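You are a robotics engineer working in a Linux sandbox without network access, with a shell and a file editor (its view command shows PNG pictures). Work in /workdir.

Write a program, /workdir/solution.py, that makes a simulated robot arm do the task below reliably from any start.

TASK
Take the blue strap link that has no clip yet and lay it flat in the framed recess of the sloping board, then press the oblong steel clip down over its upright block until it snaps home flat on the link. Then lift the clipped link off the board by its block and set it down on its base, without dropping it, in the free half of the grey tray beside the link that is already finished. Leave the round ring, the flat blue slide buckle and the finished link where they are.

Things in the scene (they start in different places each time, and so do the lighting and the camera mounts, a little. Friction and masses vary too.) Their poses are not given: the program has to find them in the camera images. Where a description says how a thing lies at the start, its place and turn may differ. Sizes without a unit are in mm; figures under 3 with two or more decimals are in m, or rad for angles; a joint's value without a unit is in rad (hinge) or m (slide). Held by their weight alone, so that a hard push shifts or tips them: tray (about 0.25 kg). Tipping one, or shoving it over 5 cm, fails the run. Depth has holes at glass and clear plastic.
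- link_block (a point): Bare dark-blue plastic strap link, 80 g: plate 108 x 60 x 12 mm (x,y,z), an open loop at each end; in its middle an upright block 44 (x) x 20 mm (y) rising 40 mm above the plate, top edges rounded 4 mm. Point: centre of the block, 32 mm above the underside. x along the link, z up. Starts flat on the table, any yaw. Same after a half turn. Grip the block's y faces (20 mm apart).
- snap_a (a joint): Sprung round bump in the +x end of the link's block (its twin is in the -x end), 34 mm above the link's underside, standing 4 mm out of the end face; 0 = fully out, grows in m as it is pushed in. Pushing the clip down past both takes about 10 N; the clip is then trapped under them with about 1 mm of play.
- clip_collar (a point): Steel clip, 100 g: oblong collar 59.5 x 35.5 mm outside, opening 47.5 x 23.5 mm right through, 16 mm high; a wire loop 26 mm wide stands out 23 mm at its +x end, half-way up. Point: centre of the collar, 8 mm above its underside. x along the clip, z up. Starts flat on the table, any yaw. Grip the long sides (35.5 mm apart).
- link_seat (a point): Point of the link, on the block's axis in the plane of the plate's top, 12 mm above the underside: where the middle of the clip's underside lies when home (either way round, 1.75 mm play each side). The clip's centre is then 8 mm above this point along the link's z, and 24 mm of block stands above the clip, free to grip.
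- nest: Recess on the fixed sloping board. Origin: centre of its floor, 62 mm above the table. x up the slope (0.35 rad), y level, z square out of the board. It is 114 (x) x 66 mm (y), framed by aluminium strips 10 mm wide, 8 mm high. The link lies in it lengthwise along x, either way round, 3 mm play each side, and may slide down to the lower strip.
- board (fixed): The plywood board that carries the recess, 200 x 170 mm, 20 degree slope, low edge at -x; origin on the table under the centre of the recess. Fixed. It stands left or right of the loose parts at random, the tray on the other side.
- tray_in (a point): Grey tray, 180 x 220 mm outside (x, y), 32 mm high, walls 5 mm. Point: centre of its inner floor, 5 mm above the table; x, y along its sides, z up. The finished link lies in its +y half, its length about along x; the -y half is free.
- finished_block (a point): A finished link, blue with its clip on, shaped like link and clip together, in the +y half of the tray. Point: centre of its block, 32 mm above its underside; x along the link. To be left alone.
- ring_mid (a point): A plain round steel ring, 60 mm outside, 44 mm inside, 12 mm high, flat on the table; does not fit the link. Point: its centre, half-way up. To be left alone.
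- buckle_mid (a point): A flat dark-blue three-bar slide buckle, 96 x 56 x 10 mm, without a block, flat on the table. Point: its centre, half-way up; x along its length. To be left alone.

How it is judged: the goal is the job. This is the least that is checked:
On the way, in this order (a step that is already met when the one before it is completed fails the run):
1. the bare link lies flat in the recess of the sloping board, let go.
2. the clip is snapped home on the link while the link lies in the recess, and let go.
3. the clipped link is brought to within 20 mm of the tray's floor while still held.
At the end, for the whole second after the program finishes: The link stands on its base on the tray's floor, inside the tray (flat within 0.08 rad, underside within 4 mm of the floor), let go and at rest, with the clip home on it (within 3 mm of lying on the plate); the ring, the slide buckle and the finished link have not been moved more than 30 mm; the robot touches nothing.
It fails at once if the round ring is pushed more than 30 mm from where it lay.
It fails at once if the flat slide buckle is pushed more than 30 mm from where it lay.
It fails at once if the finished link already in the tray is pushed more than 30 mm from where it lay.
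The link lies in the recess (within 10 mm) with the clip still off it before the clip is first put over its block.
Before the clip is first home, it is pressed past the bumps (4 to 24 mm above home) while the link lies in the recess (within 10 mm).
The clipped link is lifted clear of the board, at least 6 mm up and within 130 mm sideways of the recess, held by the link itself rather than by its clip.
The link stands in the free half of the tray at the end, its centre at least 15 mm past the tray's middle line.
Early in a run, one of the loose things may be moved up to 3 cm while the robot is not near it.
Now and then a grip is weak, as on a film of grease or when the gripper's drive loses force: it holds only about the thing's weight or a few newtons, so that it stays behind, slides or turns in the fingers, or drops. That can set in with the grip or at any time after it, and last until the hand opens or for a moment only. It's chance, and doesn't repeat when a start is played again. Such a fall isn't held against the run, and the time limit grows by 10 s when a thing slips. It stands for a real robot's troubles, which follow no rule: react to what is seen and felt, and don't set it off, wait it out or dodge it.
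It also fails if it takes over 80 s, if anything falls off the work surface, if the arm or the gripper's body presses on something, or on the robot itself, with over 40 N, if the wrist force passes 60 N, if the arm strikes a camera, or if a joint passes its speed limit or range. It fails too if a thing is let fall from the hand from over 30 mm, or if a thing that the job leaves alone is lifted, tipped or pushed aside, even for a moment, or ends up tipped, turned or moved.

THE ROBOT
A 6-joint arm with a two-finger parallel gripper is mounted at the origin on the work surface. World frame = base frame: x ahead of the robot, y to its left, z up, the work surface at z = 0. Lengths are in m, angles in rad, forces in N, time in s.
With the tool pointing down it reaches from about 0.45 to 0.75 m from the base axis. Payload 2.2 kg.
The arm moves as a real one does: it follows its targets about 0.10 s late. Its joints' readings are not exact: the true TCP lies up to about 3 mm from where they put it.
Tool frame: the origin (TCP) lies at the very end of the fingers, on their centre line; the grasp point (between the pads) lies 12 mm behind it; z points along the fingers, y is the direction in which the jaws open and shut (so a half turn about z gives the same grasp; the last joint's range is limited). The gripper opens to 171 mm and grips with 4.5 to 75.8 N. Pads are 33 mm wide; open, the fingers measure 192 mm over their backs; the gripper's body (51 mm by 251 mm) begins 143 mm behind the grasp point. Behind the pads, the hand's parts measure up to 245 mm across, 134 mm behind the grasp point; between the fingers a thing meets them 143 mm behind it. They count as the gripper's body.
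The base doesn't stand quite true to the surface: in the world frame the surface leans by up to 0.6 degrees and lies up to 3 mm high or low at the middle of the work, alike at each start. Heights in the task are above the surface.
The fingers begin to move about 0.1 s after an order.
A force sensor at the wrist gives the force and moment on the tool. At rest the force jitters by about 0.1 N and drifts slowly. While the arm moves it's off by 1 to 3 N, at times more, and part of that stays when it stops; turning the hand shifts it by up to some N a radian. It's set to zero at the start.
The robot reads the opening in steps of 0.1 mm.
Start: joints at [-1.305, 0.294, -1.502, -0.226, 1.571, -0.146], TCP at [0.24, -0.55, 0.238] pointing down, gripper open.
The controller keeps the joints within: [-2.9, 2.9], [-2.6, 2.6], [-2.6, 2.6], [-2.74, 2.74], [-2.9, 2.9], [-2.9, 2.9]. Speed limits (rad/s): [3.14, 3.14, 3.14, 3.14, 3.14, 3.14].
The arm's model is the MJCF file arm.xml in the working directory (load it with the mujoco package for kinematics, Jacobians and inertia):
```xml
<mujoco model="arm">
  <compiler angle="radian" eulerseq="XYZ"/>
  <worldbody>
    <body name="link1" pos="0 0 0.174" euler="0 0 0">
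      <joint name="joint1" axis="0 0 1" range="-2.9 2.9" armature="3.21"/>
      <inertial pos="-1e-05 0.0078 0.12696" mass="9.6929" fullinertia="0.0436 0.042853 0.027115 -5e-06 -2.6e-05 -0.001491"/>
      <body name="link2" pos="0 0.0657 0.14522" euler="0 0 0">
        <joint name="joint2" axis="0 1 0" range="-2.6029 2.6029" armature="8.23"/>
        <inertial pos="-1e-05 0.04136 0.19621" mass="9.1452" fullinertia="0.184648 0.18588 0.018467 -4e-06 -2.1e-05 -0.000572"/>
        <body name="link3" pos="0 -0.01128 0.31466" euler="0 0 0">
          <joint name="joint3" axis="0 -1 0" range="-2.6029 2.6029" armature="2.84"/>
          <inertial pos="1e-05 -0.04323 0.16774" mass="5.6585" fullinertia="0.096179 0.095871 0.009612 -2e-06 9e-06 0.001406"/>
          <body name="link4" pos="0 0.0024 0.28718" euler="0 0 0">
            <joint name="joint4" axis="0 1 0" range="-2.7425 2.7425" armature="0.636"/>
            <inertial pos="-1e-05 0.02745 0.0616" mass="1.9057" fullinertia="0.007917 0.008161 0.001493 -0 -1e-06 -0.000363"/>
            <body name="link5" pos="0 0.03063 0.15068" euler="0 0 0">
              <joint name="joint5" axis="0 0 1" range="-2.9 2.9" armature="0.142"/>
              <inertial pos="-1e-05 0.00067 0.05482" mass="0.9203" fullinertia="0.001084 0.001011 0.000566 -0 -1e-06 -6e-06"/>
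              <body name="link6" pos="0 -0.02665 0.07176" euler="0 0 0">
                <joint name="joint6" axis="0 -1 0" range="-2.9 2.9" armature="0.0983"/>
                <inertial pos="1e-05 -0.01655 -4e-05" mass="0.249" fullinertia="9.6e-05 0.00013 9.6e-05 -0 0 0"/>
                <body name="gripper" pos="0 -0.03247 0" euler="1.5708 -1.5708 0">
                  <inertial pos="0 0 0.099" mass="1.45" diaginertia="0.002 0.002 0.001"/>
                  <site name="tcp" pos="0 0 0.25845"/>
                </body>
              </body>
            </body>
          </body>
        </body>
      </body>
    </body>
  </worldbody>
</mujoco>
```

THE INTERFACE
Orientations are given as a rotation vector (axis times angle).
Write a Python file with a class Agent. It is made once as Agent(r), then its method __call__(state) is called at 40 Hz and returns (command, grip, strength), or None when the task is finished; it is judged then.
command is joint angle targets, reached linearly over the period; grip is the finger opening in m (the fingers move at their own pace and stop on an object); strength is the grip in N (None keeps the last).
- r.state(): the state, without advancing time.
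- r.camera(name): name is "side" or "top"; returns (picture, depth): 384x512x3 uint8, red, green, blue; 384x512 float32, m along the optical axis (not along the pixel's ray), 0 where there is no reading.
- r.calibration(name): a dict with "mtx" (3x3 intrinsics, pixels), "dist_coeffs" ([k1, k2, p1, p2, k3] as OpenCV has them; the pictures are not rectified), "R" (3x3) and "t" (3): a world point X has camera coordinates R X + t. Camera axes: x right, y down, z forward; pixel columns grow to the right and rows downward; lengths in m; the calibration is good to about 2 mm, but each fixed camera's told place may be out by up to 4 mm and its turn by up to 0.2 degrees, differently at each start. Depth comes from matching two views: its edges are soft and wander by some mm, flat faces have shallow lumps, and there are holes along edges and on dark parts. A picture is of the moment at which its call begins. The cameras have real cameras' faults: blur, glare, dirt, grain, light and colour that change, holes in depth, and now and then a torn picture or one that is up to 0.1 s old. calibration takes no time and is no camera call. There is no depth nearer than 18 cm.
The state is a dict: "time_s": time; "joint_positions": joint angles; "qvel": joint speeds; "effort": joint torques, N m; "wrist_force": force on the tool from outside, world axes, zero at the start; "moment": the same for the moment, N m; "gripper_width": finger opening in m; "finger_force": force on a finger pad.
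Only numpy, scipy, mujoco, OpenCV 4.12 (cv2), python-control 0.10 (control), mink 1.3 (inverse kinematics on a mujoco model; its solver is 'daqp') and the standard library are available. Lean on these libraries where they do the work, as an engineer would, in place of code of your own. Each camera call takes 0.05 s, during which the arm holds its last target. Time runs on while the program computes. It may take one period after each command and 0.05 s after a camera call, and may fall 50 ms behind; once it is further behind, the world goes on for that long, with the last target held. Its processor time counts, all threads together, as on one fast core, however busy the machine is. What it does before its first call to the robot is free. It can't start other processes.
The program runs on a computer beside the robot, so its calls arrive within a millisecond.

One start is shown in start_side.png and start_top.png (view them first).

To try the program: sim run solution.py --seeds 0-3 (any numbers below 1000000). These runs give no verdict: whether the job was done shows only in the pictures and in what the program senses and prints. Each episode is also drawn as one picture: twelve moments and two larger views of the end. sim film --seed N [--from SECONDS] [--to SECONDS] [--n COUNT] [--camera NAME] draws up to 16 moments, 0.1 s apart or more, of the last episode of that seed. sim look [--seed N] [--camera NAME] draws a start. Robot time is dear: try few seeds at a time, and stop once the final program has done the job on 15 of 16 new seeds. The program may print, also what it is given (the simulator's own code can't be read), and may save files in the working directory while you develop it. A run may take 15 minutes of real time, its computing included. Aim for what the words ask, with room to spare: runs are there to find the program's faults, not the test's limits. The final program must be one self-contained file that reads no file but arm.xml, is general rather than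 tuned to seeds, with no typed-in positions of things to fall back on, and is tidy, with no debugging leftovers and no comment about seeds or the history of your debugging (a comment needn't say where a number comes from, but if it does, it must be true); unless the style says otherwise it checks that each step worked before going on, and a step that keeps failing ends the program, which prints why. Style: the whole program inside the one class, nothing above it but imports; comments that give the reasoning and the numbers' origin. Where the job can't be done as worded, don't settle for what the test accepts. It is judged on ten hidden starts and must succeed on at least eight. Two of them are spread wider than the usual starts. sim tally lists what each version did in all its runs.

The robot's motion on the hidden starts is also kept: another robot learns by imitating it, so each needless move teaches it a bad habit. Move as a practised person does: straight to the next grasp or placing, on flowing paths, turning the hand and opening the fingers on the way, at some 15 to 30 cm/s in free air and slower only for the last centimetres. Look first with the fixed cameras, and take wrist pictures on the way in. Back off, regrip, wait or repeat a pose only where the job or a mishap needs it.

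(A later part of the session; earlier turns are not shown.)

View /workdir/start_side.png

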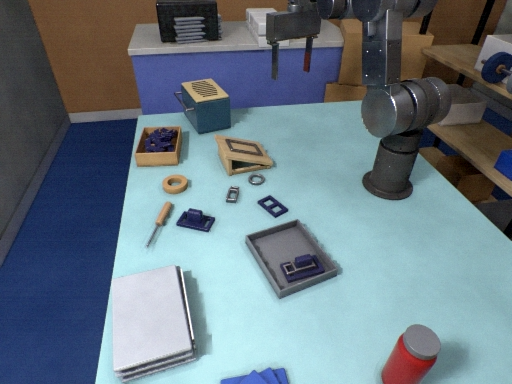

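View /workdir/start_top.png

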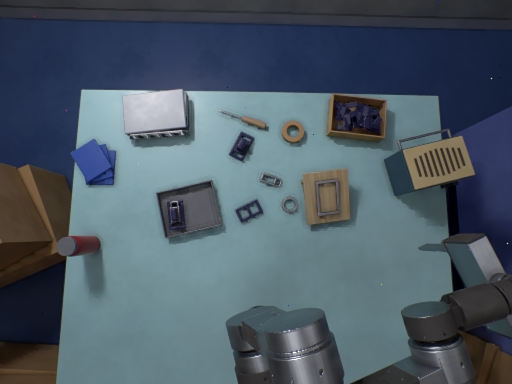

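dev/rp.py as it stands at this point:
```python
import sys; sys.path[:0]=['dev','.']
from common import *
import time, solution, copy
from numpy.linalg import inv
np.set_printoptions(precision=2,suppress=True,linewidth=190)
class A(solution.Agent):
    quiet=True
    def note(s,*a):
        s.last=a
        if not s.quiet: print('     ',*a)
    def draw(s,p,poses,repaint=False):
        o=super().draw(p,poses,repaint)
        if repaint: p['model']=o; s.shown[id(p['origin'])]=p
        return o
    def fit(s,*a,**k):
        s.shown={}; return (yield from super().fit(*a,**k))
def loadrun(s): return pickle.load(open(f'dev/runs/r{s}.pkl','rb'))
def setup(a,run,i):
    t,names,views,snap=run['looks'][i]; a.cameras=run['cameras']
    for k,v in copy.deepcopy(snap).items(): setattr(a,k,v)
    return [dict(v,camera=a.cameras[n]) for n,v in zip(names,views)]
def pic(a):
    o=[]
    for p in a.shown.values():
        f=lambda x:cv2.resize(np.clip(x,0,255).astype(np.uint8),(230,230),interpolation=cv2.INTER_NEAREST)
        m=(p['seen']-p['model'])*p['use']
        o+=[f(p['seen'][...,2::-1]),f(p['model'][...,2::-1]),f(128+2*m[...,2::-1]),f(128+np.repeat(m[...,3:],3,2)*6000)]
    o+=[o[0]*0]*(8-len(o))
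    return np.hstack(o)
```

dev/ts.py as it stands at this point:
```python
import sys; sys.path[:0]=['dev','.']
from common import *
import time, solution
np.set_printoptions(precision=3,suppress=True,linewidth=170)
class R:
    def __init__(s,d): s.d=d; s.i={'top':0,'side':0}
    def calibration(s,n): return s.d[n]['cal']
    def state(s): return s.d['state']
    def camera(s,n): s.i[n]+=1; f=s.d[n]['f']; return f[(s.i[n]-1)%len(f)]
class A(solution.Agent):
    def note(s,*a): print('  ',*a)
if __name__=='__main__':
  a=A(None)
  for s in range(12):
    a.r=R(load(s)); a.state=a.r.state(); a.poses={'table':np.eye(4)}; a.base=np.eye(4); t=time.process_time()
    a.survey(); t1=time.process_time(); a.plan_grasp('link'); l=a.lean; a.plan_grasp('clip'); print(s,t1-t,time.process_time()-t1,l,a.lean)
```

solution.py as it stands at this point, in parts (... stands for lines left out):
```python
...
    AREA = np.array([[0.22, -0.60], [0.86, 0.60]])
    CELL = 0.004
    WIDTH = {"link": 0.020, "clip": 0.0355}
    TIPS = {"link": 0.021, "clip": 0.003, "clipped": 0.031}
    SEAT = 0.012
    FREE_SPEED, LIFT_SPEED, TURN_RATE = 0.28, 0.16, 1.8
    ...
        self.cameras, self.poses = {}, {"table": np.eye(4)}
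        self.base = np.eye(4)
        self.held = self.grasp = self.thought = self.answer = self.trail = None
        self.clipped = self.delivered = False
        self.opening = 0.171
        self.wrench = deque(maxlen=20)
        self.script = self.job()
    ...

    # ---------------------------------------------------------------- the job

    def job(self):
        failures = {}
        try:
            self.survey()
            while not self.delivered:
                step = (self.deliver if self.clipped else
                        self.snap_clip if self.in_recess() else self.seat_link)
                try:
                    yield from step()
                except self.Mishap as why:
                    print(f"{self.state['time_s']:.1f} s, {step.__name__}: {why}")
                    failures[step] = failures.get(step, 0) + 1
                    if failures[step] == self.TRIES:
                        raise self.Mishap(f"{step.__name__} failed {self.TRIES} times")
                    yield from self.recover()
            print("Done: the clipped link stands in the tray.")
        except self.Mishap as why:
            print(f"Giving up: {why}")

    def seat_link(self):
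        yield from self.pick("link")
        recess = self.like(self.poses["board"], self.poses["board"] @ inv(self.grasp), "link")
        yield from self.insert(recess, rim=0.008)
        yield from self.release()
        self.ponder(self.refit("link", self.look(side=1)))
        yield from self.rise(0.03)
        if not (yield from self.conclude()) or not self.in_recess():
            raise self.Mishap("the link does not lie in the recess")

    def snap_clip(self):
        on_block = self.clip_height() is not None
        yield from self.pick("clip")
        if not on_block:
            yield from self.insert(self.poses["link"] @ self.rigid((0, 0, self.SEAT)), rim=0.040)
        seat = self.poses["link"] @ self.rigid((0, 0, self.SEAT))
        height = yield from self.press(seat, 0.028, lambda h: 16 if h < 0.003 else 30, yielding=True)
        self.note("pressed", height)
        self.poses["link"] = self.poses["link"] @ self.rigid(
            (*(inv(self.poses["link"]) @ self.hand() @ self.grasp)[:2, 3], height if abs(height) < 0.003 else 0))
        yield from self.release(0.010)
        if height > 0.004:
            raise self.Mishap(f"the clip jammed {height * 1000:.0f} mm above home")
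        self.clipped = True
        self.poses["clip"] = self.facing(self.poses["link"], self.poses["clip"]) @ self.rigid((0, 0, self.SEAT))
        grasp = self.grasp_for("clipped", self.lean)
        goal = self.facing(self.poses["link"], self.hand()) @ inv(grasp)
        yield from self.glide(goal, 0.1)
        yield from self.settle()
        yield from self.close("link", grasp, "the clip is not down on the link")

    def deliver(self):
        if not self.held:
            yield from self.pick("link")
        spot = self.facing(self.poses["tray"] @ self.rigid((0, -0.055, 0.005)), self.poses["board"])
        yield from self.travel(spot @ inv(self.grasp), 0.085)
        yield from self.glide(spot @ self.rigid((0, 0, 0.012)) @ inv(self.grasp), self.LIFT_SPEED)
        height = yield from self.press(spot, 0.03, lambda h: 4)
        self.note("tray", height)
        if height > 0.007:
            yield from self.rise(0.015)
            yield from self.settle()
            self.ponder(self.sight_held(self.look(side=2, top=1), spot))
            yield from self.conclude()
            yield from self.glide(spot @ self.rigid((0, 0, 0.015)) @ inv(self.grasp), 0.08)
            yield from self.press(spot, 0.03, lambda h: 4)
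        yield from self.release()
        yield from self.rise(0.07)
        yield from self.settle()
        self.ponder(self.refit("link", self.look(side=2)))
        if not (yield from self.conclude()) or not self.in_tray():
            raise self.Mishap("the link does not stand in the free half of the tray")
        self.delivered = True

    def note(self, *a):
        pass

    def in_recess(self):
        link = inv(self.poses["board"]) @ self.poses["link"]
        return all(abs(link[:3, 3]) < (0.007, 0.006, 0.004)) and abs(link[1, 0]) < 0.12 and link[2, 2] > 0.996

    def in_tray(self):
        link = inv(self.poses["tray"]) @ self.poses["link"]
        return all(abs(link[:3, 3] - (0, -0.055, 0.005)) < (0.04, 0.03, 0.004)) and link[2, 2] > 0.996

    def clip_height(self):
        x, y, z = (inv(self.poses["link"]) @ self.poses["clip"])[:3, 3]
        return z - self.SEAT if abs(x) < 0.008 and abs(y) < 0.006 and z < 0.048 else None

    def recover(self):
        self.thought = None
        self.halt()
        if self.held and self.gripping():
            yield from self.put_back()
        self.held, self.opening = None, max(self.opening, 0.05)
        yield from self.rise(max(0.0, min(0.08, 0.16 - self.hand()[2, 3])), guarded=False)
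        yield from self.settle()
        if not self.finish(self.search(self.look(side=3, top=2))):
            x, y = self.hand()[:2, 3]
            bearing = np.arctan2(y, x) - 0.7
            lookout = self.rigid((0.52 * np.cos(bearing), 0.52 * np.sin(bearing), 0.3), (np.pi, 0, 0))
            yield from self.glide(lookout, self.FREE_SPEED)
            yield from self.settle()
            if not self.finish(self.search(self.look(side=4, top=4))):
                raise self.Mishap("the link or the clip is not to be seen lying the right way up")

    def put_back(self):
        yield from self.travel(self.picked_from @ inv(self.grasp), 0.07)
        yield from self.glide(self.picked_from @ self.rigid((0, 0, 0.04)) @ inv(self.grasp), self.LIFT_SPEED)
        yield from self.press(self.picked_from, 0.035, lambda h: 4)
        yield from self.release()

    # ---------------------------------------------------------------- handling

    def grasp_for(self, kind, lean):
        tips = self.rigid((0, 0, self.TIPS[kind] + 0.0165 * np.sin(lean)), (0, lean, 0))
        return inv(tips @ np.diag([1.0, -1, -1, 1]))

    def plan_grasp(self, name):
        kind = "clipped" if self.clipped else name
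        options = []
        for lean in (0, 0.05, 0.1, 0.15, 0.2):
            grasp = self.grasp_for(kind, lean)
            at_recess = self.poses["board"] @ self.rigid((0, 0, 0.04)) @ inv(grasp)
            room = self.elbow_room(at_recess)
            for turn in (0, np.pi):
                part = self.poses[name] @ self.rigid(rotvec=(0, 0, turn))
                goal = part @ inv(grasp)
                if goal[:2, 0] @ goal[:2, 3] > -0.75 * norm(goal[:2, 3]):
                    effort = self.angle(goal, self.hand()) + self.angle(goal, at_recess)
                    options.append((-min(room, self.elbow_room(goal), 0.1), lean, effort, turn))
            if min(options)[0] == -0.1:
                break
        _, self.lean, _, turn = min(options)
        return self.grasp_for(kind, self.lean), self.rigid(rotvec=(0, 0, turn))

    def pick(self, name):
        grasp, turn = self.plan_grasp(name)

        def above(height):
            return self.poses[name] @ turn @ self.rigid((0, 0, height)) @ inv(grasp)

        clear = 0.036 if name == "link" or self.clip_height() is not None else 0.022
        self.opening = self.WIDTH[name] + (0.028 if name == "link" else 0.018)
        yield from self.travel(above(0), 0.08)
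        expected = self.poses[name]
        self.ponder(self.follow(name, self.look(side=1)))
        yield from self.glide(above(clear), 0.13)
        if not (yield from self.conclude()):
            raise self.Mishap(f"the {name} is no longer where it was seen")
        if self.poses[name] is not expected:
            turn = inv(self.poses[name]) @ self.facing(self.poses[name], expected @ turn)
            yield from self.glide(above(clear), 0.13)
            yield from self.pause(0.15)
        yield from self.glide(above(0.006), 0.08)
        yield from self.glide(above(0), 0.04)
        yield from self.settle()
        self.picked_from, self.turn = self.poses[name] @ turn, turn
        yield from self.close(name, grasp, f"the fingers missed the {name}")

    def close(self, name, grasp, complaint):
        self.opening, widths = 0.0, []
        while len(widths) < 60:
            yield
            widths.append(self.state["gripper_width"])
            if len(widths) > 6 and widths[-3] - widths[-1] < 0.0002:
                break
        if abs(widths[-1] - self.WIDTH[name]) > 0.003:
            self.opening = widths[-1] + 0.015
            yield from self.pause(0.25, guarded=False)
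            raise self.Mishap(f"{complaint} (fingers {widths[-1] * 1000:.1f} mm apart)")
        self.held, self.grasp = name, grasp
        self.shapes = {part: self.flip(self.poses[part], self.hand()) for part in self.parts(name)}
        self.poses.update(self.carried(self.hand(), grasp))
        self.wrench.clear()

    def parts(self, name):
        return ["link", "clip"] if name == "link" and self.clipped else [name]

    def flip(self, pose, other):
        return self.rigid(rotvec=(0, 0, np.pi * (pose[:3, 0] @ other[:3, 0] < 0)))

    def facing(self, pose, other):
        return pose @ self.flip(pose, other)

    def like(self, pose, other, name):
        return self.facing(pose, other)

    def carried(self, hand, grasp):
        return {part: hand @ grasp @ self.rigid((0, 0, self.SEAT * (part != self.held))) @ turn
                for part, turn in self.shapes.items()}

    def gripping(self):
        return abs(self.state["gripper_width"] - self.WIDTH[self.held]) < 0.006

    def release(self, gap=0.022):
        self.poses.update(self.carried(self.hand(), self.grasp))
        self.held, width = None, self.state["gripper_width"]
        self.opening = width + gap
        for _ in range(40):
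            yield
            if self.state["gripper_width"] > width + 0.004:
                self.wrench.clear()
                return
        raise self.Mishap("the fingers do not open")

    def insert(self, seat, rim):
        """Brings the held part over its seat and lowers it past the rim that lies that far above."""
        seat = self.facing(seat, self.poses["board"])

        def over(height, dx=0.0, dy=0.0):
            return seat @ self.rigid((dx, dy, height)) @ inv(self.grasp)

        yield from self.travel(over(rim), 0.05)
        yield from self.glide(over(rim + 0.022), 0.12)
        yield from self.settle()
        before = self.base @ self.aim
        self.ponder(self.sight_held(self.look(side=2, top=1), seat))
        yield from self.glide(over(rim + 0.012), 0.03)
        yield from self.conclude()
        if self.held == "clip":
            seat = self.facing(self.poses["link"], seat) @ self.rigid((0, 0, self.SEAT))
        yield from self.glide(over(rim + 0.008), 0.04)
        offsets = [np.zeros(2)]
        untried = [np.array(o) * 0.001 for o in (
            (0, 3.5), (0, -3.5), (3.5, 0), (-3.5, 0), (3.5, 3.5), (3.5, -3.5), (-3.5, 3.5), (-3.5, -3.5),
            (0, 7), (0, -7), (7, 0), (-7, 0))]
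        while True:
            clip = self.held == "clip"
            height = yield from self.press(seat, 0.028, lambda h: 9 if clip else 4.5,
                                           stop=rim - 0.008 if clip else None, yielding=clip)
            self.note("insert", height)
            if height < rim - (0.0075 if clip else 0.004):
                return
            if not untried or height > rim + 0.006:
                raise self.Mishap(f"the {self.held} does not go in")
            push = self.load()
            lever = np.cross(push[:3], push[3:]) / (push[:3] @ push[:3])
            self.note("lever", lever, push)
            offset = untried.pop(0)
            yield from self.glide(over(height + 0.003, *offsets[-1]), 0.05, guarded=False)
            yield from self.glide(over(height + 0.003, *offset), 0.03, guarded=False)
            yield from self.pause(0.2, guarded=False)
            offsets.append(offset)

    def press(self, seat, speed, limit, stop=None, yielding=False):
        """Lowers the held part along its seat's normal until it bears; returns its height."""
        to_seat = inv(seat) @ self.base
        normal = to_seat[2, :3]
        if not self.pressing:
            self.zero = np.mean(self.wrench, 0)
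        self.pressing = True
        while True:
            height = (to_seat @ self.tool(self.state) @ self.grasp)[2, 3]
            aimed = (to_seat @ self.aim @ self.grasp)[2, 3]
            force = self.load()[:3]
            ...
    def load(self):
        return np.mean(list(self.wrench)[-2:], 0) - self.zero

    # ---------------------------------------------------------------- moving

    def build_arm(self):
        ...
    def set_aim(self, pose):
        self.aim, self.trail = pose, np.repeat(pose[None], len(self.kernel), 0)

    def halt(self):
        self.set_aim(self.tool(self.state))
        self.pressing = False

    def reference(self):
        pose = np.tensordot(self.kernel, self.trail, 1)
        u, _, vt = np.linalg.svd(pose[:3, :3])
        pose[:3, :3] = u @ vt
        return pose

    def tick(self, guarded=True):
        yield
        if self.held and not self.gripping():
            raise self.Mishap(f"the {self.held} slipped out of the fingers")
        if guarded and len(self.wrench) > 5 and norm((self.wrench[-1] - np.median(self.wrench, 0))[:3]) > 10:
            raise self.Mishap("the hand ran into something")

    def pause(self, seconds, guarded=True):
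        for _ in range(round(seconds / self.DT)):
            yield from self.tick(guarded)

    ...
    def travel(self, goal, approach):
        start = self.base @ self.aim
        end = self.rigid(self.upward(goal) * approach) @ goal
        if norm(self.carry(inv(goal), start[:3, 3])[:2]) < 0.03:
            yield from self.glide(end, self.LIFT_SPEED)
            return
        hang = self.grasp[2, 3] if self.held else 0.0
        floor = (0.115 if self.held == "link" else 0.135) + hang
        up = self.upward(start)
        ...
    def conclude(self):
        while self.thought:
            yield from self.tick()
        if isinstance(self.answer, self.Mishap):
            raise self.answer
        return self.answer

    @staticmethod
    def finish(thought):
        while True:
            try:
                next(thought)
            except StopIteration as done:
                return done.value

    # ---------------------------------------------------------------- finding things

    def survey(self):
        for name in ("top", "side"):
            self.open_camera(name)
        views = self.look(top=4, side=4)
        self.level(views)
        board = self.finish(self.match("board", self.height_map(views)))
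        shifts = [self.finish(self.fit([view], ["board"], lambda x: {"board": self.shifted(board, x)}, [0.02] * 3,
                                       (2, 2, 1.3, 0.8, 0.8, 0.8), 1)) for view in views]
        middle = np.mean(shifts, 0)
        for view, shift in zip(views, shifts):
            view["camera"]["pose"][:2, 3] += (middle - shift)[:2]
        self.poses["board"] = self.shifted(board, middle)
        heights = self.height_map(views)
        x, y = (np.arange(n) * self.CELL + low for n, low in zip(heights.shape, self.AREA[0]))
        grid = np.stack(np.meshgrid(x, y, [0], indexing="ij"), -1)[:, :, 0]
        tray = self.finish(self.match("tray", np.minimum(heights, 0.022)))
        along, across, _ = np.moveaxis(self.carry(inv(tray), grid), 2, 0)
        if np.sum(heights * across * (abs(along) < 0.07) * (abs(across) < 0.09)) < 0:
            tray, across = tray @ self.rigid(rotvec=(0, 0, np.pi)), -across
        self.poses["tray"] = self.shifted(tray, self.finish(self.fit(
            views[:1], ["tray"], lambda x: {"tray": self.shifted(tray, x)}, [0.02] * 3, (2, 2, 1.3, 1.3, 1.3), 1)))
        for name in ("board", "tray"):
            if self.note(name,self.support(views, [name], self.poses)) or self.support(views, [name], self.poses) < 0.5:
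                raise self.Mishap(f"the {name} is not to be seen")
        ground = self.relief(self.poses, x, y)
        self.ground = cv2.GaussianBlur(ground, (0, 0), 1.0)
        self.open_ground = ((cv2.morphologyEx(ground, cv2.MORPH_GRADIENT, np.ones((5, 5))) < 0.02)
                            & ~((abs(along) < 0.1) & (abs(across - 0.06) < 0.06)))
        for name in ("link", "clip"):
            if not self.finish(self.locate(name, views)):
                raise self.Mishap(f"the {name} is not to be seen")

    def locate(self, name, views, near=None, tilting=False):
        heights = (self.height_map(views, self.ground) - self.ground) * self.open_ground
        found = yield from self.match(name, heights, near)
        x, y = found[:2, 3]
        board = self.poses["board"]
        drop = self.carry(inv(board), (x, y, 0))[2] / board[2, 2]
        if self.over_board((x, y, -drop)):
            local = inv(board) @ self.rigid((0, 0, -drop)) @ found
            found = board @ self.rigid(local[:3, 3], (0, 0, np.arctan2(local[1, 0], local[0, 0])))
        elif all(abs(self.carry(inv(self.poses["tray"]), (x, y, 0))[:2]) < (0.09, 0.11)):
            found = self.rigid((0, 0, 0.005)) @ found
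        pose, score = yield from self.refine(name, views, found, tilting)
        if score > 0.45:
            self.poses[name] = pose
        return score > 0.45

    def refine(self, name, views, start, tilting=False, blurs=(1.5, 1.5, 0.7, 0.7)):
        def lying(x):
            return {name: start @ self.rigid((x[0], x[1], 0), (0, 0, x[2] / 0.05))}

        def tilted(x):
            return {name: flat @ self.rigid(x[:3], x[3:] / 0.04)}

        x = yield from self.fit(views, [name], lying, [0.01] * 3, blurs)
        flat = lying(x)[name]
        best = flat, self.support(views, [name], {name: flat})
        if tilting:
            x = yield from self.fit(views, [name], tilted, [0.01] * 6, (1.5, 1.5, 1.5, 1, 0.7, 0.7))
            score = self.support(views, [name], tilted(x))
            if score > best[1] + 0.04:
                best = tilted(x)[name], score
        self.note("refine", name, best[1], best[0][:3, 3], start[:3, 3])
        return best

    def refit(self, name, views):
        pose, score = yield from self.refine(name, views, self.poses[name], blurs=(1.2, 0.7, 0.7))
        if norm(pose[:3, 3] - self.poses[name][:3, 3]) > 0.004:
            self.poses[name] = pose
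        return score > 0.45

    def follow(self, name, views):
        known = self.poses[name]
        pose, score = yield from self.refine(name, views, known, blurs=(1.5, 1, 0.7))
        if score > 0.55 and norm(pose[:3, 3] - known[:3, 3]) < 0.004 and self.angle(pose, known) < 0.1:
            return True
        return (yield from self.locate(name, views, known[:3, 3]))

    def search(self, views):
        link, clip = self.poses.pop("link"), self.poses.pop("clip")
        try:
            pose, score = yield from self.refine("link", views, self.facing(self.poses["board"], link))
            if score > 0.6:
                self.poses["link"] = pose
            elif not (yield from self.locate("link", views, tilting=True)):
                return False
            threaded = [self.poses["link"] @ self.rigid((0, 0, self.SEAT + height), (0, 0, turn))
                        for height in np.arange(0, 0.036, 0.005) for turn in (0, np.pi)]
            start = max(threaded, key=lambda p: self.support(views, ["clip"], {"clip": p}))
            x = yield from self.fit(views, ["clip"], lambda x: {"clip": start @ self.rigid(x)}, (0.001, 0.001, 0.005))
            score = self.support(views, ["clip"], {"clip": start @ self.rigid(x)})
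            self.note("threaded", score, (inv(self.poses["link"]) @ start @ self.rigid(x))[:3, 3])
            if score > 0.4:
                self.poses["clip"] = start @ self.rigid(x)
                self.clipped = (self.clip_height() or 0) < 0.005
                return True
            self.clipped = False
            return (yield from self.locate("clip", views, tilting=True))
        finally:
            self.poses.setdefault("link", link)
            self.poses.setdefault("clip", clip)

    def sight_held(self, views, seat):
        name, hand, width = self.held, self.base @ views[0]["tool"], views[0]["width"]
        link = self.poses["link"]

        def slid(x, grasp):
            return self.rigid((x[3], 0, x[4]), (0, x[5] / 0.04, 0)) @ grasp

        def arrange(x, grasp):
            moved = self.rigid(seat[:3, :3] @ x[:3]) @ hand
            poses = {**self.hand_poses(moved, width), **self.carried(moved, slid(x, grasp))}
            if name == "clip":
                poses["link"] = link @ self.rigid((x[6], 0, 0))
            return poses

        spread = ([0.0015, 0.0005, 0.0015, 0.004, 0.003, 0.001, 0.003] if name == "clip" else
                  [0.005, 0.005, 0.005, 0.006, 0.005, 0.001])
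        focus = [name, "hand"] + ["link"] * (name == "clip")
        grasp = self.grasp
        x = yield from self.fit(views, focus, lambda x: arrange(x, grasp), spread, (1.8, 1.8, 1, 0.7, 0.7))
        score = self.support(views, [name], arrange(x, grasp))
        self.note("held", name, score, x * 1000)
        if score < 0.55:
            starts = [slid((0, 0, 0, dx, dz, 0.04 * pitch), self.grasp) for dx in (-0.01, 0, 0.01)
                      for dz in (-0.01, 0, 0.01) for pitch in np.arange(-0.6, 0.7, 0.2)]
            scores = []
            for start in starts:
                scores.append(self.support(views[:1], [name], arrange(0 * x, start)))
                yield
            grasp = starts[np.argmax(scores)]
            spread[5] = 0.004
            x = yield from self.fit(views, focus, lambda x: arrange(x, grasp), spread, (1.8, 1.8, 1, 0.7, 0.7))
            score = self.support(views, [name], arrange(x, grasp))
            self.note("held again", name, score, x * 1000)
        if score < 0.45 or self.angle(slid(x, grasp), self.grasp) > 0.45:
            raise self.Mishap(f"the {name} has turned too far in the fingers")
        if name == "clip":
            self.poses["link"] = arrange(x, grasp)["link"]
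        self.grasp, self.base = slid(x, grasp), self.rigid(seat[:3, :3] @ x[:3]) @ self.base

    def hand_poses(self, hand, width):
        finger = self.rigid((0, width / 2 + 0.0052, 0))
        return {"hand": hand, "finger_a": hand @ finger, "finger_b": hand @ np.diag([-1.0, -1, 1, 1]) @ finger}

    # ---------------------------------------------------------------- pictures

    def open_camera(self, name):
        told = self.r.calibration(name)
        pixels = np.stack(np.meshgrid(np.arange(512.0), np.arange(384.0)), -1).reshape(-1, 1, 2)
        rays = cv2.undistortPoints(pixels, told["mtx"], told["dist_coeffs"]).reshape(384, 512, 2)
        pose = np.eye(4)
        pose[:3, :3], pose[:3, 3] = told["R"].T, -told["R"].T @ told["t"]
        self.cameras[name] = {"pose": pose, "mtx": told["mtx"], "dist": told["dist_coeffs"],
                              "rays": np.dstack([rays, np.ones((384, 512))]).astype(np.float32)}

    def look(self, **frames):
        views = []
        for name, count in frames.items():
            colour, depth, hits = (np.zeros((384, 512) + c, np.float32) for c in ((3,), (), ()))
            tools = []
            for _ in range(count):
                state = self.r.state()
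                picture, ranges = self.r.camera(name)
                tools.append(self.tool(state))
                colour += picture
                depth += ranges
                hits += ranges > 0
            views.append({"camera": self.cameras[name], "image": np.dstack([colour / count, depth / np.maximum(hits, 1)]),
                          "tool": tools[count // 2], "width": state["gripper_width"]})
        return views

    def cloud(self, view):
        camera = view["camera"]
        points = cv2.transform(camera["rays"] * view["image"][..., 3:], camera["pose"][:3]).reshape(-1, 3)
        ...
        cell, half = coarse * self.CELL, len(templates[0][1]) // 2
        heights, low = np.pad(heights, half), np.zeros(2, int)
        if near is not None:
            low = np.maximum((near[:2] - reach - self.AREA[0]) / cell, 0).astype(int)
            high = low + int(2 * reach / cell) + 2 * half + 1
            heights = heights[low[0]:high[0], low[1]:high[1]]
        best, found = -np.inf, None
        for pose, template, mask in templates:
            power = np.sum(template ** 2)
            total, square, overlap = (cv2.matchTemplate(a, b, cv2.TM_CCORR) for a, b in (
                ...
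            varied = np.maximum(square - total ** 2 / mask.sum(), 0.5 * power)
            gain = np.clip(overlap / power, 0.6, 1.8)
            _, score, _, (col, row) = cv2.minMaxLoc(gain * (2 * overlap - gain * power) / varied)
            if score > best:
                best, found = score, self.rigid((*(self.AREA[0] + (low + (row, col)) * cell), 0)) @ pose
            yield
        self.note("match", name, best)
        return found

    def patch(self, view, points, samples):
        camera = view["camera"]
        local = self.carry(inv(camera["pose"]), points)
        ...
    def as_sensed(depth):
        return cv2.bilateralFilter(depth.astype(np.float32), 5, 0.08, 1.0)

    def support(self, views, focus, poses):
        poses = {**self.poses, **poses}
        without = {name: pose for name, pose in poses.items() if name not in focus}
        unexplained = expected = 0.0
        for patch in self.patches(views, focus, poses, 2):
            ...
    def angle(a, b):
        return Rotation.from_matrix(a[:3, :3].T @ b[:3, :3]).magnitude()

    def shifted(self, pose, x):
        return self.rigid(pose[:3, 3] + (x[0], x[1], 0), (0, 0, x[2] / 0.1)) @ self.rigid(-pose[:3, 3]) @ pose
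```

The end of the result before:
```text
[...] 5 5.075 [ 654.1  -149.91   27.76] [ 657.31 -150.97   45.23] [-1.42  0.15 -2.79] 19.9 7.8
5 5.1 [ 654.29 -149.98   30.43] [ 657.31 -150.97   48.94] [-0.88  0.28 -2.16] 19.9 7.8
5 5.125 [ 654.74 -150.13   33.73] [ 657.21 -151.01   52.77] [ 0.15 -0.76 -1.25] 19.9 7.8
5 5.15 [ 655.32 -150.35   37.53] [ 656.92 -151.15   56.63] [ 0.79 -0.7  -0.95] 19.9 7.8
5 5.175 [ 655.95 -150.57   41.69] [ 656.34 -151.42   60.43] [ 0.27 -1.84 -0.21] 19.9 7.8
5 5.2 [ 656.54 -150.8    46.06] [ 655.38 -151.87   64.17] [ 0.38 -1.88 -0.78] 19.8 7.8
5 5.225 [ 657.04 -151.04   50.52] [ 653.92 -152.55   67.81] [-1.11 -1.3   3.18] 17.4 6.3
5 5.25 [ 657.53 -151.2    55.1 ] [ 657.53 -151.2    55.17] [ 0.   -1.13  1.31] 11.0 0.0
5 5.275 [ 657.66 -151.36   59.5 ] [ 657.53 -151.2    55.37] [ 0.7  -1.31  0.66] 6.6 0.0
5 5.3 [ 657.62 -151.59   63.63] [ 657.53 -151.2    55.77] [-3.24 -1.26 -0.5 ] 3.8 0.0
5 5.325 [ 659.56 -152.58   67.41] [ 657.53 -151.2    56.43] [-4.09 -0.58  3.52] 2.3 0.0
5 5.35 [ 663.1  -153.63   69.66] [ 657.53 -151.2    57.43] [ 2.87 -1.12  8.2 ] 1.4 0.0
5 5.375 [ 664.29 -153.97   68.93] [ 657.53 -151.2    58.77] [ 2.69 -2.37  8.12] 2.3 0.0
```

```bash
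cd /workdir; cp solution.py dev/v1.py; python - <<'E'
s=open('solution.py').read()
def between(a,b): return s[s.index(a):s.index(b)]
def swap(a,b,new):
    global s
    s=s[:s.index(a)]+new+s[s.index(b):]
s=s.replace('"clip": 0.003,','"clip": 0.005,')
s=s.replace('''        self.clipped = self.delivered = False
''','''        self.clip_on_link = None
        self.set_down = self.delivered = False
''')
swap('    def job(self):','    # ---------------------------------------------------------------- moving','''    def job(self):
        failures = {}
        try:
            self.survey()
            while not self.delivered:
                step = (self.deliver if self.clip_on_link is not None else
                        self.snap_clip if self.in_recess() else self.seat_link)
                try:
                    yield from step()
                except self.Mishap as why:
                    print(f"{self.state['time_s']:.1f} s, {step.__name__}: {why}")
                    failures[step] = failures.get(step, 0) + 1
                    if failures[step] == self.TRIES:
                        raise self.Mishap(f"{step.__name__} failed {self.TRIES} times")
                    yield from self.recover()
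            print("Done: the clipped link stands in the tray.")
        except self.Mishap as why:
            print(f"Giving up: {why}")

    def seat_link(self):
        yield from self.pick("link")
        recess = self.poses["board"]
        height = yield from self.insert(recess, rim=0.008, inside=0.0053, limit=lambda h: 5)
        yield from self.release(recess)
        self.learn_height(recess, height)
        yield from self.check(lambda views: self.confirm("link", views), "the link does not lie in the recess")

    def snap_clip(self):
        def limit(height):
            return 9 if height > 0.033 else 30 if height > 0.003 else 16

        threaded = self.clip_height() is not None
        yield from self.pick("clip")
        if threaded:
            self.tare()
            height = yield from self.press(self.clip_seat(), 0.028, limit)
        else:
            height = yield from self.insert(self.clip_seat(), rim=0.040, inside=0.033, limit=limit)
        seat = self.clip_seat()
        yield from self.release(seat, gap=0.012)
        if height > 0.006:
            raise self.Mishap(f"the clip jammed {height * 1000:.0f} mm above home")
        self.learn_height(seat, height)
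        self.poses["link"] = self.facing(self.poses["link"], seat)
        grasp = self.grasp_for("clipped", self.lean)
        yield from self.glide(self.poses["link"] @ inv(grasp), 0.1)
        yield from self.settle()
        yield from self.close("link", grasp, "the clip is not down on the link")
        self.clip_on_link = self.facing(self.rigid((0, 0, self.SEAT)), inv(self.poses["link"]) @ self.poses["clip"])

    def deliver(self):
        if not self.held:
            if self.set_down and self.in_tray():
                self.delivered = True
                return
            yield from self.pick("link")
        spot = self.facing(self.poses["tray"] @ self.rigid((0, -0.055, 0.005)), self.poses["board"])
        yield from self.lower_onto(spot, 0.085)
        self.set_down = True
        yield from self.rise(0.06)
        yield from self.settle()
        yield from self.check(lambda views: self.confirm("link", views), "the link does not stand in the tray")
        if not self.in_tray():
            raise self.Mishap("the link is not in the free half of the tray")
        self.delivered = True

    def note(self, *a):
        pass

    def in_recess(self):
        link = inv(self.poses["board"]) @ self.poses["link"]
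        return all(abs(link[:3, 3]) < (0.007, 0.006, 0.004)) and abs(link[1, 0]) < 0.12 and link[2, 2] > 0.996

    def in_tray(self):
        link = inv(self.poses["tray"]) @ self.poses["link"]
        return all(abs(link[:3, 3] - (0, -0.055, 0.005)) < (0.04, 0.03, 0.004)) and link[2, 2] > 0.996

    def clip_seat(self):
        return self.facing(self.poses["link"], self.poses["board"]) @ self.rigid((0, 0, self.SEAT))

    def clip_height(self):
        x, y, z = self.carry(inv(self.clip_seat()), self.poses["clip"][:3, 3])
        return z if abs(x) < 0.008 and abs(y) < 0.006 and z < 0.034 else None

    def recover(self):
        self.thought = None
        if self.held:
            name, self.held = self.held, None
            yield from self.pause(0.4, guarded=False)
            if self.state["gripper_width"] > 0.008:
                self.held, self.gripped = name, self.state["gripper_width"]
                try:
                    yield from self.lower_onto(self.facing(self.poses[name], self.picked_with), 0.07)
                except self.Mishap:
                    if self.state["gripper_width"] > self.gripped - 0.006:
                        raise
        self.held, self.opening = None, max(self.opening, 0.05)
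        yield from self.rise(np.clip(0.16 - self.hand()[2, 3], 0, 0.07), guarded=False)
        yield from self.settle()
        if not self.finish(self.search(self.look(side=3, top=2), 0.8)):
            x, y = self.hand()[:2, 3]
            aside = self.rigid(rotvec=(0, 0, np.arctan2(y, x) - 0.7)) @ self.rigid((0.52, 0, 0.3), (np.pi, 0, 0))
            yield from self.glide(aside, self.FREE_SPEED)
            yield from self.settle()
            if not self.finish(self.search(self.look(side=4, top=4), 0.7)):
                raise self.Mishap("the link or the clip is not to be seen lying the right way up")

    # ---------------------------------------------------------------- handling

    def grasp_for(self, kind, lean):
        tips = self.rigid((0, 0, self.TIPS[kind] + 0.0165 * np.sin(lean) * 0.7), (0, lean, 0))
        return inv(tips @ np.diag([1.0, -1, -1, 1]))

    def plan_grasp(self, name):
        kind = name if self.clip_on_link is None else "clipped"
        options = []
        for lean in (0, 0.05, 0.1, 0.15, 0.2):
            grasp = self.grasp_for(kind, lean)
            at_recess = self.poses["board"] @ self.rigid((0, 0, 0.04)) @ inv(grasp)
            room = self.elbow_room(at_recess)
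            for turn in (0, np.pi):
                goal = self.poses[name] @ self.rigid(rotvec=(0, 0, turn)) @ inv(grasp)
                if goal[:2, 0] @ goal[:2, 3] > -0.75 * norm(goal[:2, 3]):
                    effort = self.angle(goal, self.hand()) + self.angle(goal, at_recess)
                    options.append((-min(room, self.elbow_room(goal), 0.1), lean, effort, turn))
            if min(options)[0] == -0.1:
                break
        _, self.lean, _, turn = min(options)
        return self.grasp_for(kind, self.lean) @ self.rigid(rotvec=(0, 0, turn))

    def pick(self, name):
        grasp, planned = self.plan_grasp(name), self.poses[name]

        def above(height):
            return self.poses[name] @ self.rigid((0, 0, height)) @ inv(grasp)

        clear = 0.038 if name == "link" or self.clip_height() is not None else 0.025
        self.opening = self.WIDTH[name] + (0.028 if name == "link" else 0.018)
        yield from self.travel(above(0), 0.08)
        yield from self.glide(above(clear), 0.14)
        yield from self.check(lambda views: self.follow(name, views), f"the {name} is no longer where it was seen")
        if self.poses[name] is not planned:
            grasp = grasp @ self.facing(np.eye(4), inv(planned) @ self.poses[name])
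            yield from self.glide(above(clear), 0.14)
            yield from self.pause(0.15)
        try:
            yield from self.glide(above(0.008), 0.08)
            yield from self.glide(above(0), 0.04)
            yield from self.settle()
        except self.Mishap:
            if norm(self.hand()[:3, 3] - above(0)[:3, 3]) > 0.006:
                raise
            yield from self.rise(0.002, guarded=False)
            yield from self.pause(0.3, guarded=False)
        yield from self.close(name, grasp, f"the fingers missed the {name}")

    def close(self, name, grasp, complaint):
        self.opening, widths = 0.0, []
        while len(widths) < 8 or widths[-3] - widths[-1] > 0.0002:
            yield
            widths.append(self.state["gripper_width"])
        if abs(widths[-1] - self.WIDTH[name]) > 0.003:
            self.opening = widths[-1] + 0.015
            yield from self.pause(0.25, guarded=False)
            raise self.Mishap(f"{complaint} (fingers {widths[-1] * 1000:.1f} mm apart)")
        self.held, self.grasp, self.gripped, self.picked_with = name, grasp, widths[-1], self.hand()
        self.wrench.clear()

    def over(self, seat, height, dx=0.0, dy=0.0):
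        return seat @ self.rigid((dx, dy, height)) @ self.facing(np.eye(4), self.grasp) @ inv(self.grasp)

    def release(self, seat, gap=0.022):
        part = inv(seat) @ self.hand() @ self.grasp
        self.poses.update(self.assembly(self.held, seat @ self.rigid(
            (*part[:2, 3], 0), (0, 0, np.arctan2(part[1, 0], part[0, 0])))))
        self.held, width = None, self.state["gripper_width"]
        self.opening = width + gap
        for _ in range(40):
            yield
            if self.state["gripper_width"] > width + 0.003:
                self.wrench.clear()
                return
        raise self.Mishap("the fingers do not open")

    def learn_height(self, seat, height):
        self.base = self.rigid(-seat[:3, 2] * np.clip(height, 0, 0.004)) @ self.base

    def lower_onto(self, seat, approach):
        yield from self.travel(self.over(seat, 0), approach)
        yield from self.glide(self.over(seat, 0.035), self.LIFT_SPEED)
        self.tare()
        height = yield from self.press(seat, 0.08, lambda h: 5)
        if height > 0.008:
            yield from self.rise(0.008, guarded=False)
            yield from self.settle()
            self.ponder(self.sight_held(self.look(side=2, top=1), seat))
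            if (yield from self.conclude()):
                yield from self.glide(self.over(seat, 0.015), 0.08)
            self.tare()
            yield from self.press(seat, 0.04, lambda h: 12)
        yield from self.release(seat)

    def insert(self, seat, rim, inside, limit):
        yield from self.travel(self.over(seat, rim), 0.05)
        yield from self.glide(self.over(seat, rim + 0.02), 0.12)
        yield from self.settle()
        views = self.look(side=2, top=1)
        self.ponder(self.sight_held(views, seat))
        yield from self.glide(self.over(seat, rim + 0.014), 0.03)
        if not (yield from self.conclude()):
            raise self.Mishap(f"the {self.held} has turned too far in the fingers")
        self.ponder(self.find_tray(views))
        if self.held == "clip":
            seat = self.clip_seat()
        yield from self.glide(self.over(seat, rim + 0.008), 0.035)
        offset = np.zeros(2)
        untried = [np.array(o) * 0.0035 for o in ((0, 1), (0, -1), (1, 0), (-1, 0), (1, 1), (1, -1), (-1, 1), (-1, -1))]
        while True:
            self.tare()
            height = yield from self.press(seat, 0.028, limit)
            if height < inside:
                return height
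            if not untried or height > rim + 0.008:
                yield from self.rise(0.005, guarded=False)
                raise self.Mishap(f"the {self.held} does not go in")
            yield from self.glide(self.over(seat, height + 0.004, *offset), 0.04, guarded=False)
            offset = untried.pop(0)
            yield from self.glide(self.over(seat, height + 0.004, *offset), 0.03, guarded=False)
            yield from self.pause(0.2, guarded=False)

    def tare(self):
        self.zero = np.median(self.wrench, 0)

    def press(self, seat, speed, limit):
        to_seat = inv(seat) @ self.base
        normal = to_seat[2, :3]
        while True:
            height, sent, aimed = ((to_seat @ tool @ self.grasp)[2, 3]
                                   for tool in (self.tool(self.state), self.reference(), self.aim))
            force = ((self.wrench[-1] + self.wrench[-2]) / 2 - self.zero)[:3]
            if force @ normal > limit(height) or norm(force) > 35:
                self.set_aim(self.rigid(normal * (height - sent - 0.0005)) @ self.reference())
                self.note("pressed", height, to_seat[:3, :3] @ force, (to_seat @ self.tool(self.state) @ self.grasp)[:3, 3])
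                return height
            if aimed < -0.025:
                raise self.Mishap(f"the {self.held} meets nothing")
            sideways = force - normal * (force @ normal)
            give = sideways * (1 - 2.5 / max(norm(sideways), 2.5)) * 0.0015 * self.DT
            self.trail[:, :3, 3] += give
            self.aim = self.rigid(give - normal * np.clip(0.012 + 2.2 * aimed, 0.012, speed) * self.DT) @ self.aim
            yield from self.tick(guarded=False)

''')
swap('    def halt(self):','    def reference(self):','')
swap('    def tick(self','    def pause(self','''    def tick(self, guarded=True):
        yield
        if self.held and abs(self.state["gripper_width"] - self.gripped) > 0.006:
            raise self.Mishap(f"the {self.held} slipped out of the fingers")
        if guarded and len(self.wrench) > 5 and norm((self.wrench[-1] - np.median(self.wrench, 0))[:3]) > 11:
            self.set_aim(self.tool(self.state))
            raise self.Mishap("the hand ran into something")

''')
s=s.replace('''        if norm(self.carry(inv(goal), start[:3, 3])[:2]) < 0.03:
            yield from self.glide(end, self.LIFT_SPEED)
            return
        hang''','''        if not self.held and norm(self.carry(inv(goal), start[:3, 3])[:2]) < 0.03:
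            return
        hang''')
s=s.replace('''            except self.Mishap as why:
                self.thought, self.answer = None, why
''','').replace('''        if isinstance(self.answer, self.Mishap):
            raise self.answer
        return self.answer
''','''        return self.answer

    def check(self, question, complaint):
        for frames in ({"side": 1}, {"side": 2, "top": 2}):
            self.ponder(question(self.look(**frames)))
            if (yield from self.conclude()):
                return
        raise self.Mishap(complaint)
''')
swap('    def survey(self):','    def hand_poses(self','''    def survey(self):
        for name in ("side", "top"):
            self.open_camera(name)
        views = self.look(side=4, top=4)
        self.level(views)
        board = self.finish(self.match("board", self.height_map(views)))[0]
        shifts = [self.finish(self.fit([view], ["board"], lambda x: {"board": self.shifted(board, x)}, [0.02] * 3,
                                       (2, 2, 1.3, 0.8, 0.8, 0.8), 1)) for view in views]
        middle = np.mean(shifts, 0)
        for view, shift in zip(views, shifts):
            view["camera"]["pose"][:2, 3] += (middle - shift)[:2]
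        self.poses["board"] = self.shifted(board, middle)
        if self.support(views, {"board": self.poses["board"]}) < 0.7:
            raise self.Mishap("the board is not to be seen")
        if not self.finish(self.find_tray(views)):
            raise self.Mishap("the tray is not to be seen")
        for name in ("link", "clip"):
            if not self.finish(self.find(name, views, 0.7)):
                raise self.Mishap(f"the {name} is not to be seen")

    def find_tray(self, views):
        heights, known = self.height_map(views), self.poses.get("tray")
        yield
        tray = (yield from self.match("tray", np.minimum(heights, 0.022), known))[0]
        x = yield from self.fit(views[-1:], ["tray"], lambda x: {"tray": self.shifted(tray, x)}, [0.02] * 3,
                                (2, 2, 1.3, 1.3, 1.3), 1)
        tray = self.shifted(tray, x)
        score = self.support(views, {"tray": tray})
        self.note("tray", score, tray[:3, 3])
        if score < 0.25:
            return False
        x, y = (np.arange(n) * self.CELL + low for n, low in zip(heights.shape, self.AREA[0]))
        grid = np.stack(np.meshgrid(x, y, [0], indexing="ij"), -1)[:, :, 0]
        along, across, _ = np.moveaxis(self.carry(inv(tray), grid), 2, 0)
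        if (np.sum(heights * across * (abs(along) < 0.07) * (abs(across) < 0.09)) if known is None
                else tray[:3, 0] @ known[:3, 0]) < 0:
            tray, across = tray @ self.rigid(rotvec=(0, 0, np.pi)), -across
        yield
        ground = self.relief({"board": self.poses["board"], "tray": tray}, x, y)
        self.poses["tray"], self.ground = tray, cv2.GaussianBlur(ground, (0, 0), 1.0)
        self.open_ground = ((cv2.morphologyEx(ground, cv2.MORPH_GRADIENT, np.ones((5, 5))) < 0.02)
                            & ~((abs(along) < 0.1) & (abs(across - 0.06) < 0.06)))
        return True

    def candidates(self, name, views, near):
        heights = (self.height_map(views, self.ground) - self.ground) * self.open_ground
        board, found = self.poses["board"], []
        for pose in (yield from self.match(name, heights, near)):
            x, y = pose[:2, 3]
            drop = self.carry(inv(board), (x, y, 0))[2] / board[2, 2]
            if self.over_board((x, y, -drop)):
                local = inv(board) @ self.rigid((0, 0, -drop)) @ pose
                pose = board @ self.rigid(local[:3, 3], (0, 0, np.arctan2(local[1, 0], local[0, 0])))
            elif all(abs(self.carry(inv(self.poses["tray"]), (x, y, 0))[:2]) < (0.09, 0.11)):
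                pose = self.rigid((0, 0, 0.005)) @ pose
            if all(norm(pose[:3, 3] - other[:3, 3]) > 0.012 or self.angle(pose, other) > 0.45 for other in found):
                found.append(pose)
        return found[:5]

    def find(self, name, views, enough, guesses=(), near=None, tilting=False):
        results = []
        for source in (guesses, None):
            for start in (yield from self.candidates(name, views, near)) if source is None else source:
                if not results or results[0][0] < self.SURE:
                    results.append((yield from self.refine(name, views, start)))
                    results.sort(key=lambda result: -result[0])
            if results and results[0][0] >= self.SURE:
                break
        score, pose = results[0]
        if tilting:
            for flat_score, flat in results[:1 if score >= self.SURE else 3]:
                def tilted(x):
                    return self.assembly(name, flat @ self.rigid(x[:3], x[3:] / 0.04))
                x = yield from self.fit(views, [name], tilted, [0.01] * 6, (1.8, 1.8, 1.5, 1.2, 1, 0.7, 0.7))
                tilted_score = self.support(views, tilted(x))
                self.note("tilted", tilted_score, x * 1000)
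                if tilted_score > score + 0.04:
                    score, pose = tilted_score, tilted(x)[name]
        if score > enough:
            self.poses.update(self.assembly(name, pose))
        return score > enough

    SURE = 0.88

    def refine(self, name, views, start):
        def lying(x):
            return self.assembly(name, start @ self.rigid((x[0], x[1], 0), (0, 0, x[2] / 0.05)))

        x = yield from self.fit(views, [name], lying, [0.01] * 3, (1.6, 1.6, 1.2, 0.7, 0.7))
        self.note("refine", name, self.support(views, lying(x)), start[:3, 3], x)
        return self.support(views, lying(x)), lying(x)[name]

    def confirm(self, name, views):
        known = self.poses[name]
        score, pose = yield from self.refine(name, views, known)
        if score > 0.8 and norm(pose[:3, 3] - known[:3, 3]) > 0.006:
            self.poses.update(self.assembly(name, pose))
        return score > 0.8

    def follow(self, name, views):
        known = self.poses[name]
        score, pose = yield from self.refine(name, views, known)
        if score > 0.75 and norm(pose[:3, 3] - known[:3, 3]) < 0.004 and self.angle(pose, known) < 0.12:
            return True
        return (yield from self.find(name, views, 0.82 if len(views) == 1 else 0.7, [pose], near=known))

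    def search(self, views, enough):
        link, clip = self.poses["link"], self.poses["clip"]
        guesses = [link, self.facing(self.poses["board"], link)]
        if self.clip_on_link is not None:
            return (yield from self.find("link", views, enough, guesses, tilting=True))
        del self.poses["clip"]
        found = yield from self.find("link", views, enough - 0.1, guesses, tilting=True)
        self.poses["clip"] = clip
        if not found:
            return False
        threaded = [self.clip_seat() @ self.rigid((0, 0, height), (0, 0, turn))
                    for height in np.arange(0, 0.034, 0.004) for turn in (0, np.pi)]
        start = max(threaded, key=lambda pose: self.support(views, {"clip": pose}))
        x = yield from self.fit(views, ["clip"], lambda x: {"clip": start @ self.rigid(x)}, (0.001, 0.001, 0.005))
        score = self.support(views, {"clip": start @ self.rigid(x)})
        self.note("threaded", score, (inv(self.poses["link"]) @ start @ self.rigid(x))[:3, 3])
        if score < 0.6:
            return (yield from self.find("clip", views, enough, [clip], tilting=True))
        self.poses["clip"] = start @ self.rigid(x)
        if self.clip_height() is not None and self.clip_height() < 0.005:
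            self.clip_on_link = self.facing(self.rigid((0, 0, self.SEAT)), inv(self.poses["link"]) @ start)
        return True

    def sight_held(self, views, seat):
        name, hand, link = self.held, self.base @ views[0]["tool"], self.poses["link"]
        onto_link = name == "clip" and self.over_board(seat[:3, 3])

        def slid(grasp, dx, dz, pitch):
            return self.rigid((dx, 0, dz), (0, pitch / 0.04, 0)) @ grasp

        def arrange(x):
            moved = self.rigid(seat[:3, :3] @ x[:3]) @ hand
            poses = {**self.hand_poses(moved, views[0]["width"]), **self.assembly(name, moved @ slid(start, *x[3:6]))}
            if onto_link:
                poses["link"] = link @ self.rigid((x[6], 0, 0))
            return poses

        spread = ([0.0015, 0.0005, 0.0015, 0.004, 0.003, 0.001, 0.003] if onto_link else
                  [0.005, 0.005, 0.005, 0.006, 0.005, 0.001])
        focus, start = [name, "hand"] + ["link"] * onto_link, self.grasp
        x = yield from self.fit(views, focus, arrange, spread, (1.8, 1.8, 1, 0.7, 0.7))
        score = self.support(views, {name: arrange(x)[name]}, arrange(x))
        self.note("held", name, score, x * 1000)
        if score < (0.6 if name == "clip" else 0.8) or abs(x[5]) > 0.002:
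            starts = [slid(self.grasp, dx, dz, 0.04 * pitch) for dx in (-0.008, 0, 0.008)
                      for dz in (-0.008, 0, 0.008, 0.016) for pitch in np.arange(-0.75, 0.8, 0.15)]
            scores = []
            for start in starts:
                scores.append(self.support(views[:1], {name: arrange(0 * x)[name]}, arrange(0 * x)))
                yield
            start, spread[5] = starts[np.argmax(scores)], 0.005
            x = yield from self.fit(views, focus, arrange, spread, (1.8, 1.8, 1, 1, 0.7, 0.7))
            score = self.support(views, {name: arrange(x)[name]}, arrange(x))
            self.note("held again", name, score, x * 1000, (slid(start, *x[3:6]) @ inv(self.grasp))[:3])
        grasp = slid(start, *x[3:6])
        if score < 0.5 or self.angle(grasp, self.grasp) > 0.45:
            return False
        if onto_link:
            self.poses["link"] = arrange(x)["link"]
        self.grasp, self.base = grasp, self.rigid(seat[:3, :3] @ x[:3]) @ self.base
        return True

    def assembly(self, name, pose):
        if name == "link" and self.clip_on_link is not None:
            return {"link": pose, "clip": pose @ self.clip_on_link}
        return {name: pose}

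''')
s=s.replace('''    def support(self, views, focus, poses):
        poses = {**self.poses, **poses}
''','''    def support(self, views, focus, others={}):
        poses = {**self.poses, **others, **focus}
''')
s=s.replace("near[:2] - reach","near[:2, 3] - reach").replace("        best, found = -np.inf, None\n","        found = []\n")
swap('            if score > best:','    def patch(self','''            found.append((score, self.rigid((*(self.AREA[0] + (low + (row, col)) * cell), 0)) @ pose))
            yield
        return [pose for _, pose in sorted(found, key=lambda hit: -hit[0])]

''')
s=s.replace('''    def shifted(self''','''    def facing(self, pose, other):
        return pose @ self.rigid(rotvec=(0, 0, np.pi * (pose[:3, 0] @ other[:3, 0] < 0)))

    def shifted(self''')
open('solution.py','w').write(s)
s=open('dev/wrap.txt').read()
s=s.replace("'shapes','clipped'","'clip_on_link','ground','open_ground'").replace("cameras=s.cameras,","cameras=s.cameras,cal={n:s.r.calibration(n) for n in('top','side')},extra=s.notes,")
open('dev/wrap.txt','w').write(s)
E
cat > dev/probe.txt <<'E'

_B2=Agent
class Agent(_B2):
    def release(s,seat,gap=.022):
        if s.held=='link' and not s.notes:
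            yield from s.rise(.0035,guarded=False); yield from s.pause(.6,guarded=False)
            home=s.base@s.aim; o=[]
            for ax,sg in((1,1),(1,-1),(0,1),(0,-1)):
                s.tare(); d=inv(s.base)[:3,:3]@seat[:3,ax]*sg
                for i in range(70):
                    s.set_aim(s.rigid(d*.0002)@s.aim); yield
                    if -(s.wrench[-1]-s.zero)[:3]@d>2.5: break
                o.append((inv(seat)@s.hand()@s.grasp)[ax,3]); s.set_aim(s.tool(s.state))
                yield from s.glide(home,.03,False); yield from s.pause(.5,False)
            o=np.array(o)*1e3; print('PROBE',o,'centre x,y',(o[2]+o[3])/2,(o[0]+o[1])/2)
            s.notes.append((o,s.base.copy(),s.grasp.copy(),seat.copy()))
            yield from s.press(seat,.028,lambda h:5)
        yield from super().release(seat,gap)
E
cat > dev/fo.py <<'E'
from rp import *
import ts
a=A(None); rng=np.random.default_rng(1)
for s in range(12):
    a.r=ts.R(load(s)); a.state=a.r.state(); a.poses={'table':np.eye(4)}; a.base=np.eye(4)
    t=time.process_time(); a.survey(); print(s,round(time.process_time()-t,2),end=' ')
    for n in('link','clip'):
        P=a.poses[n]
        for k in range(4):
            th=rng.uniform(0,7); d=rng.uniform(.008,.03); a.poses[n]=a.shifted(P,(d*np.cos(th),d*np.sin(th),rng.uniform(-.04,.04))); t=time.process_time()
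            ok=a.finish(a.follow(n,a.look(side=1))); Q=a.poses[n] if n=='clip' else a.facing(a.poses[n],P)
            print('%s %.0fmm %.0fd %.1fs |'%('ok' if ok else 'NO',np.linalg.norm(Q[:3,3]-P[:3,3])*1e3,np.degrees(a.angle(Q,P)),time.process_time()-t),end=' ')
        a.poses[n]=P
    print()
E
export OMP_NUM_THREADS=1 OPENBLAS_NUM_THREADS=1; python dev/fo.py
```

```text
0 1.04 ok 1mm 1d 0.2s | ok 1mm 0d 0.1s | ok 1mm 0d 0.1s | ok 1mm 1d 0.1s | ok 1mm 3d 0.2s | ok 0mm 1d 0.1s | ok 1mm 0d 0.1s | ok 1mm 2d 0.1s | 
1 0.94 ok 1mm 2d 0.2s | ok 0mm 2d 0.2s | ok 0mm 0d 0.2s | ok 1mm 1d 0.2s | ok 2mm 0d 0.5s | ok 1mm 1d 0.2s | ok 1mm 0d 0.1s | ok 0mm 1d 0.4s | 
2 1.02 ok 1mm 2d 0.1s | ok 1mm 1d 0.1s | ok 1mm 1d 0.2s | ok 2mm 2d 0.2s | ok 3mm 1d 0.3s | ok 2mm 1d 0.2s | ok 3mm 0d 0.6s | ok 2mm 0d 0.3s | 
3 0.89 ok 1mm 1d 0.1s | ok 1mm 1d 0.2s | ok 1mm 2d 0.2s | ok 1mm 1d 0.1s | ok 1mm 2d 0.1s | ok 0mm 2d 0.1s | ok 1mm 3d 0.2s | ok 0mm 2d 0.1s | 
4 0.91 ok 1mm 0d 0.2s | ok 1mm 0d 0.2s | ok 1mm 1d 0.2s | ok 1mm 1d 0.2s | ok 2mm 1d 0.1s | ok 1mm 4d 0.1s | ok 1mm 1d 0.1s | ok 2mm 3d 0.5s | 
5 1.34 ok 0mm 1d 0.1s | ok 1mm 1d 0.1s | ok 0mm 1d 0.1s | ok 1mm 1d 0.1s | ok 2mm 0d 0.3s | ok 1mm 6d 0.7s | ok 2mm 1d 0.2s | ok 1mm 3d 0.7s | 
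6 1.32 ok 1mm 1d 0.2s | ok 2mm 2d 0.3s | ok 1mm 2d 0.2s | ok 1mm 0d 0.2s | ok 2mm 6d 0.1s | ok 1mm 2d 0.1s | ok 2mm 1d 0.1s | ok 0mm 3d 0.1s | 
7 1.24 ok 2mm 1d 0.2s | ok 2mm 1d 0.2s | ok 1mm 0d 0.2s | ok 1mm 0d 0.3s | ok 0mm 2d 0.1s | ok 1mm 1d 0.1s | ok 0mm 0d 0.2s | ok 2mm 177d 0.4s | 
8 1.14 ok 1mm 0d 0.2s | ok 1mm 0d 0.2s | ok 1mm 0d 0.2s | ok 1mm 2d 0.2s | ok 3mm 2d 0.3s | ok 1mm 0d 0.3s | ok 1mm 4d 0.3s | ok 0mm 1d 0.6s | 
9 1.21 ok 3mm 0d 0.2s | ok 3mm 0d 0.2s | ok 3mm 1d 0.2s | ok 3mm 2d 0.2s | ok 2mm 0d 0.1s | ok 1mm 1d 0.2s | ok 1mm 2d 0.6s | ok 1mm 3d 0.3s | 
10 1.36 ok 2mm 0d 0.1s | ok 1mm 0d 0.2s | ok 1mm 0d 0.2s | ok 1mm 1d 0.3s | ok 0mm 0d 0.6s | ok 1mm 1d 0.6s | ok 0mm 1d 0.4s | ok 1mm 1d 0.5s | 
11 1.95 ok 2mm 0d 0.2s | ok 1mm 1d 0.2s | ok 1mm 0d 0.1s | ok 1mm 0d 0.2s | ok 4mm 2d 0.2s | ok 4mm 1d 0.6s | NO 22mm 21d 0.4s | ok 4mm 1d 0.3s |
```

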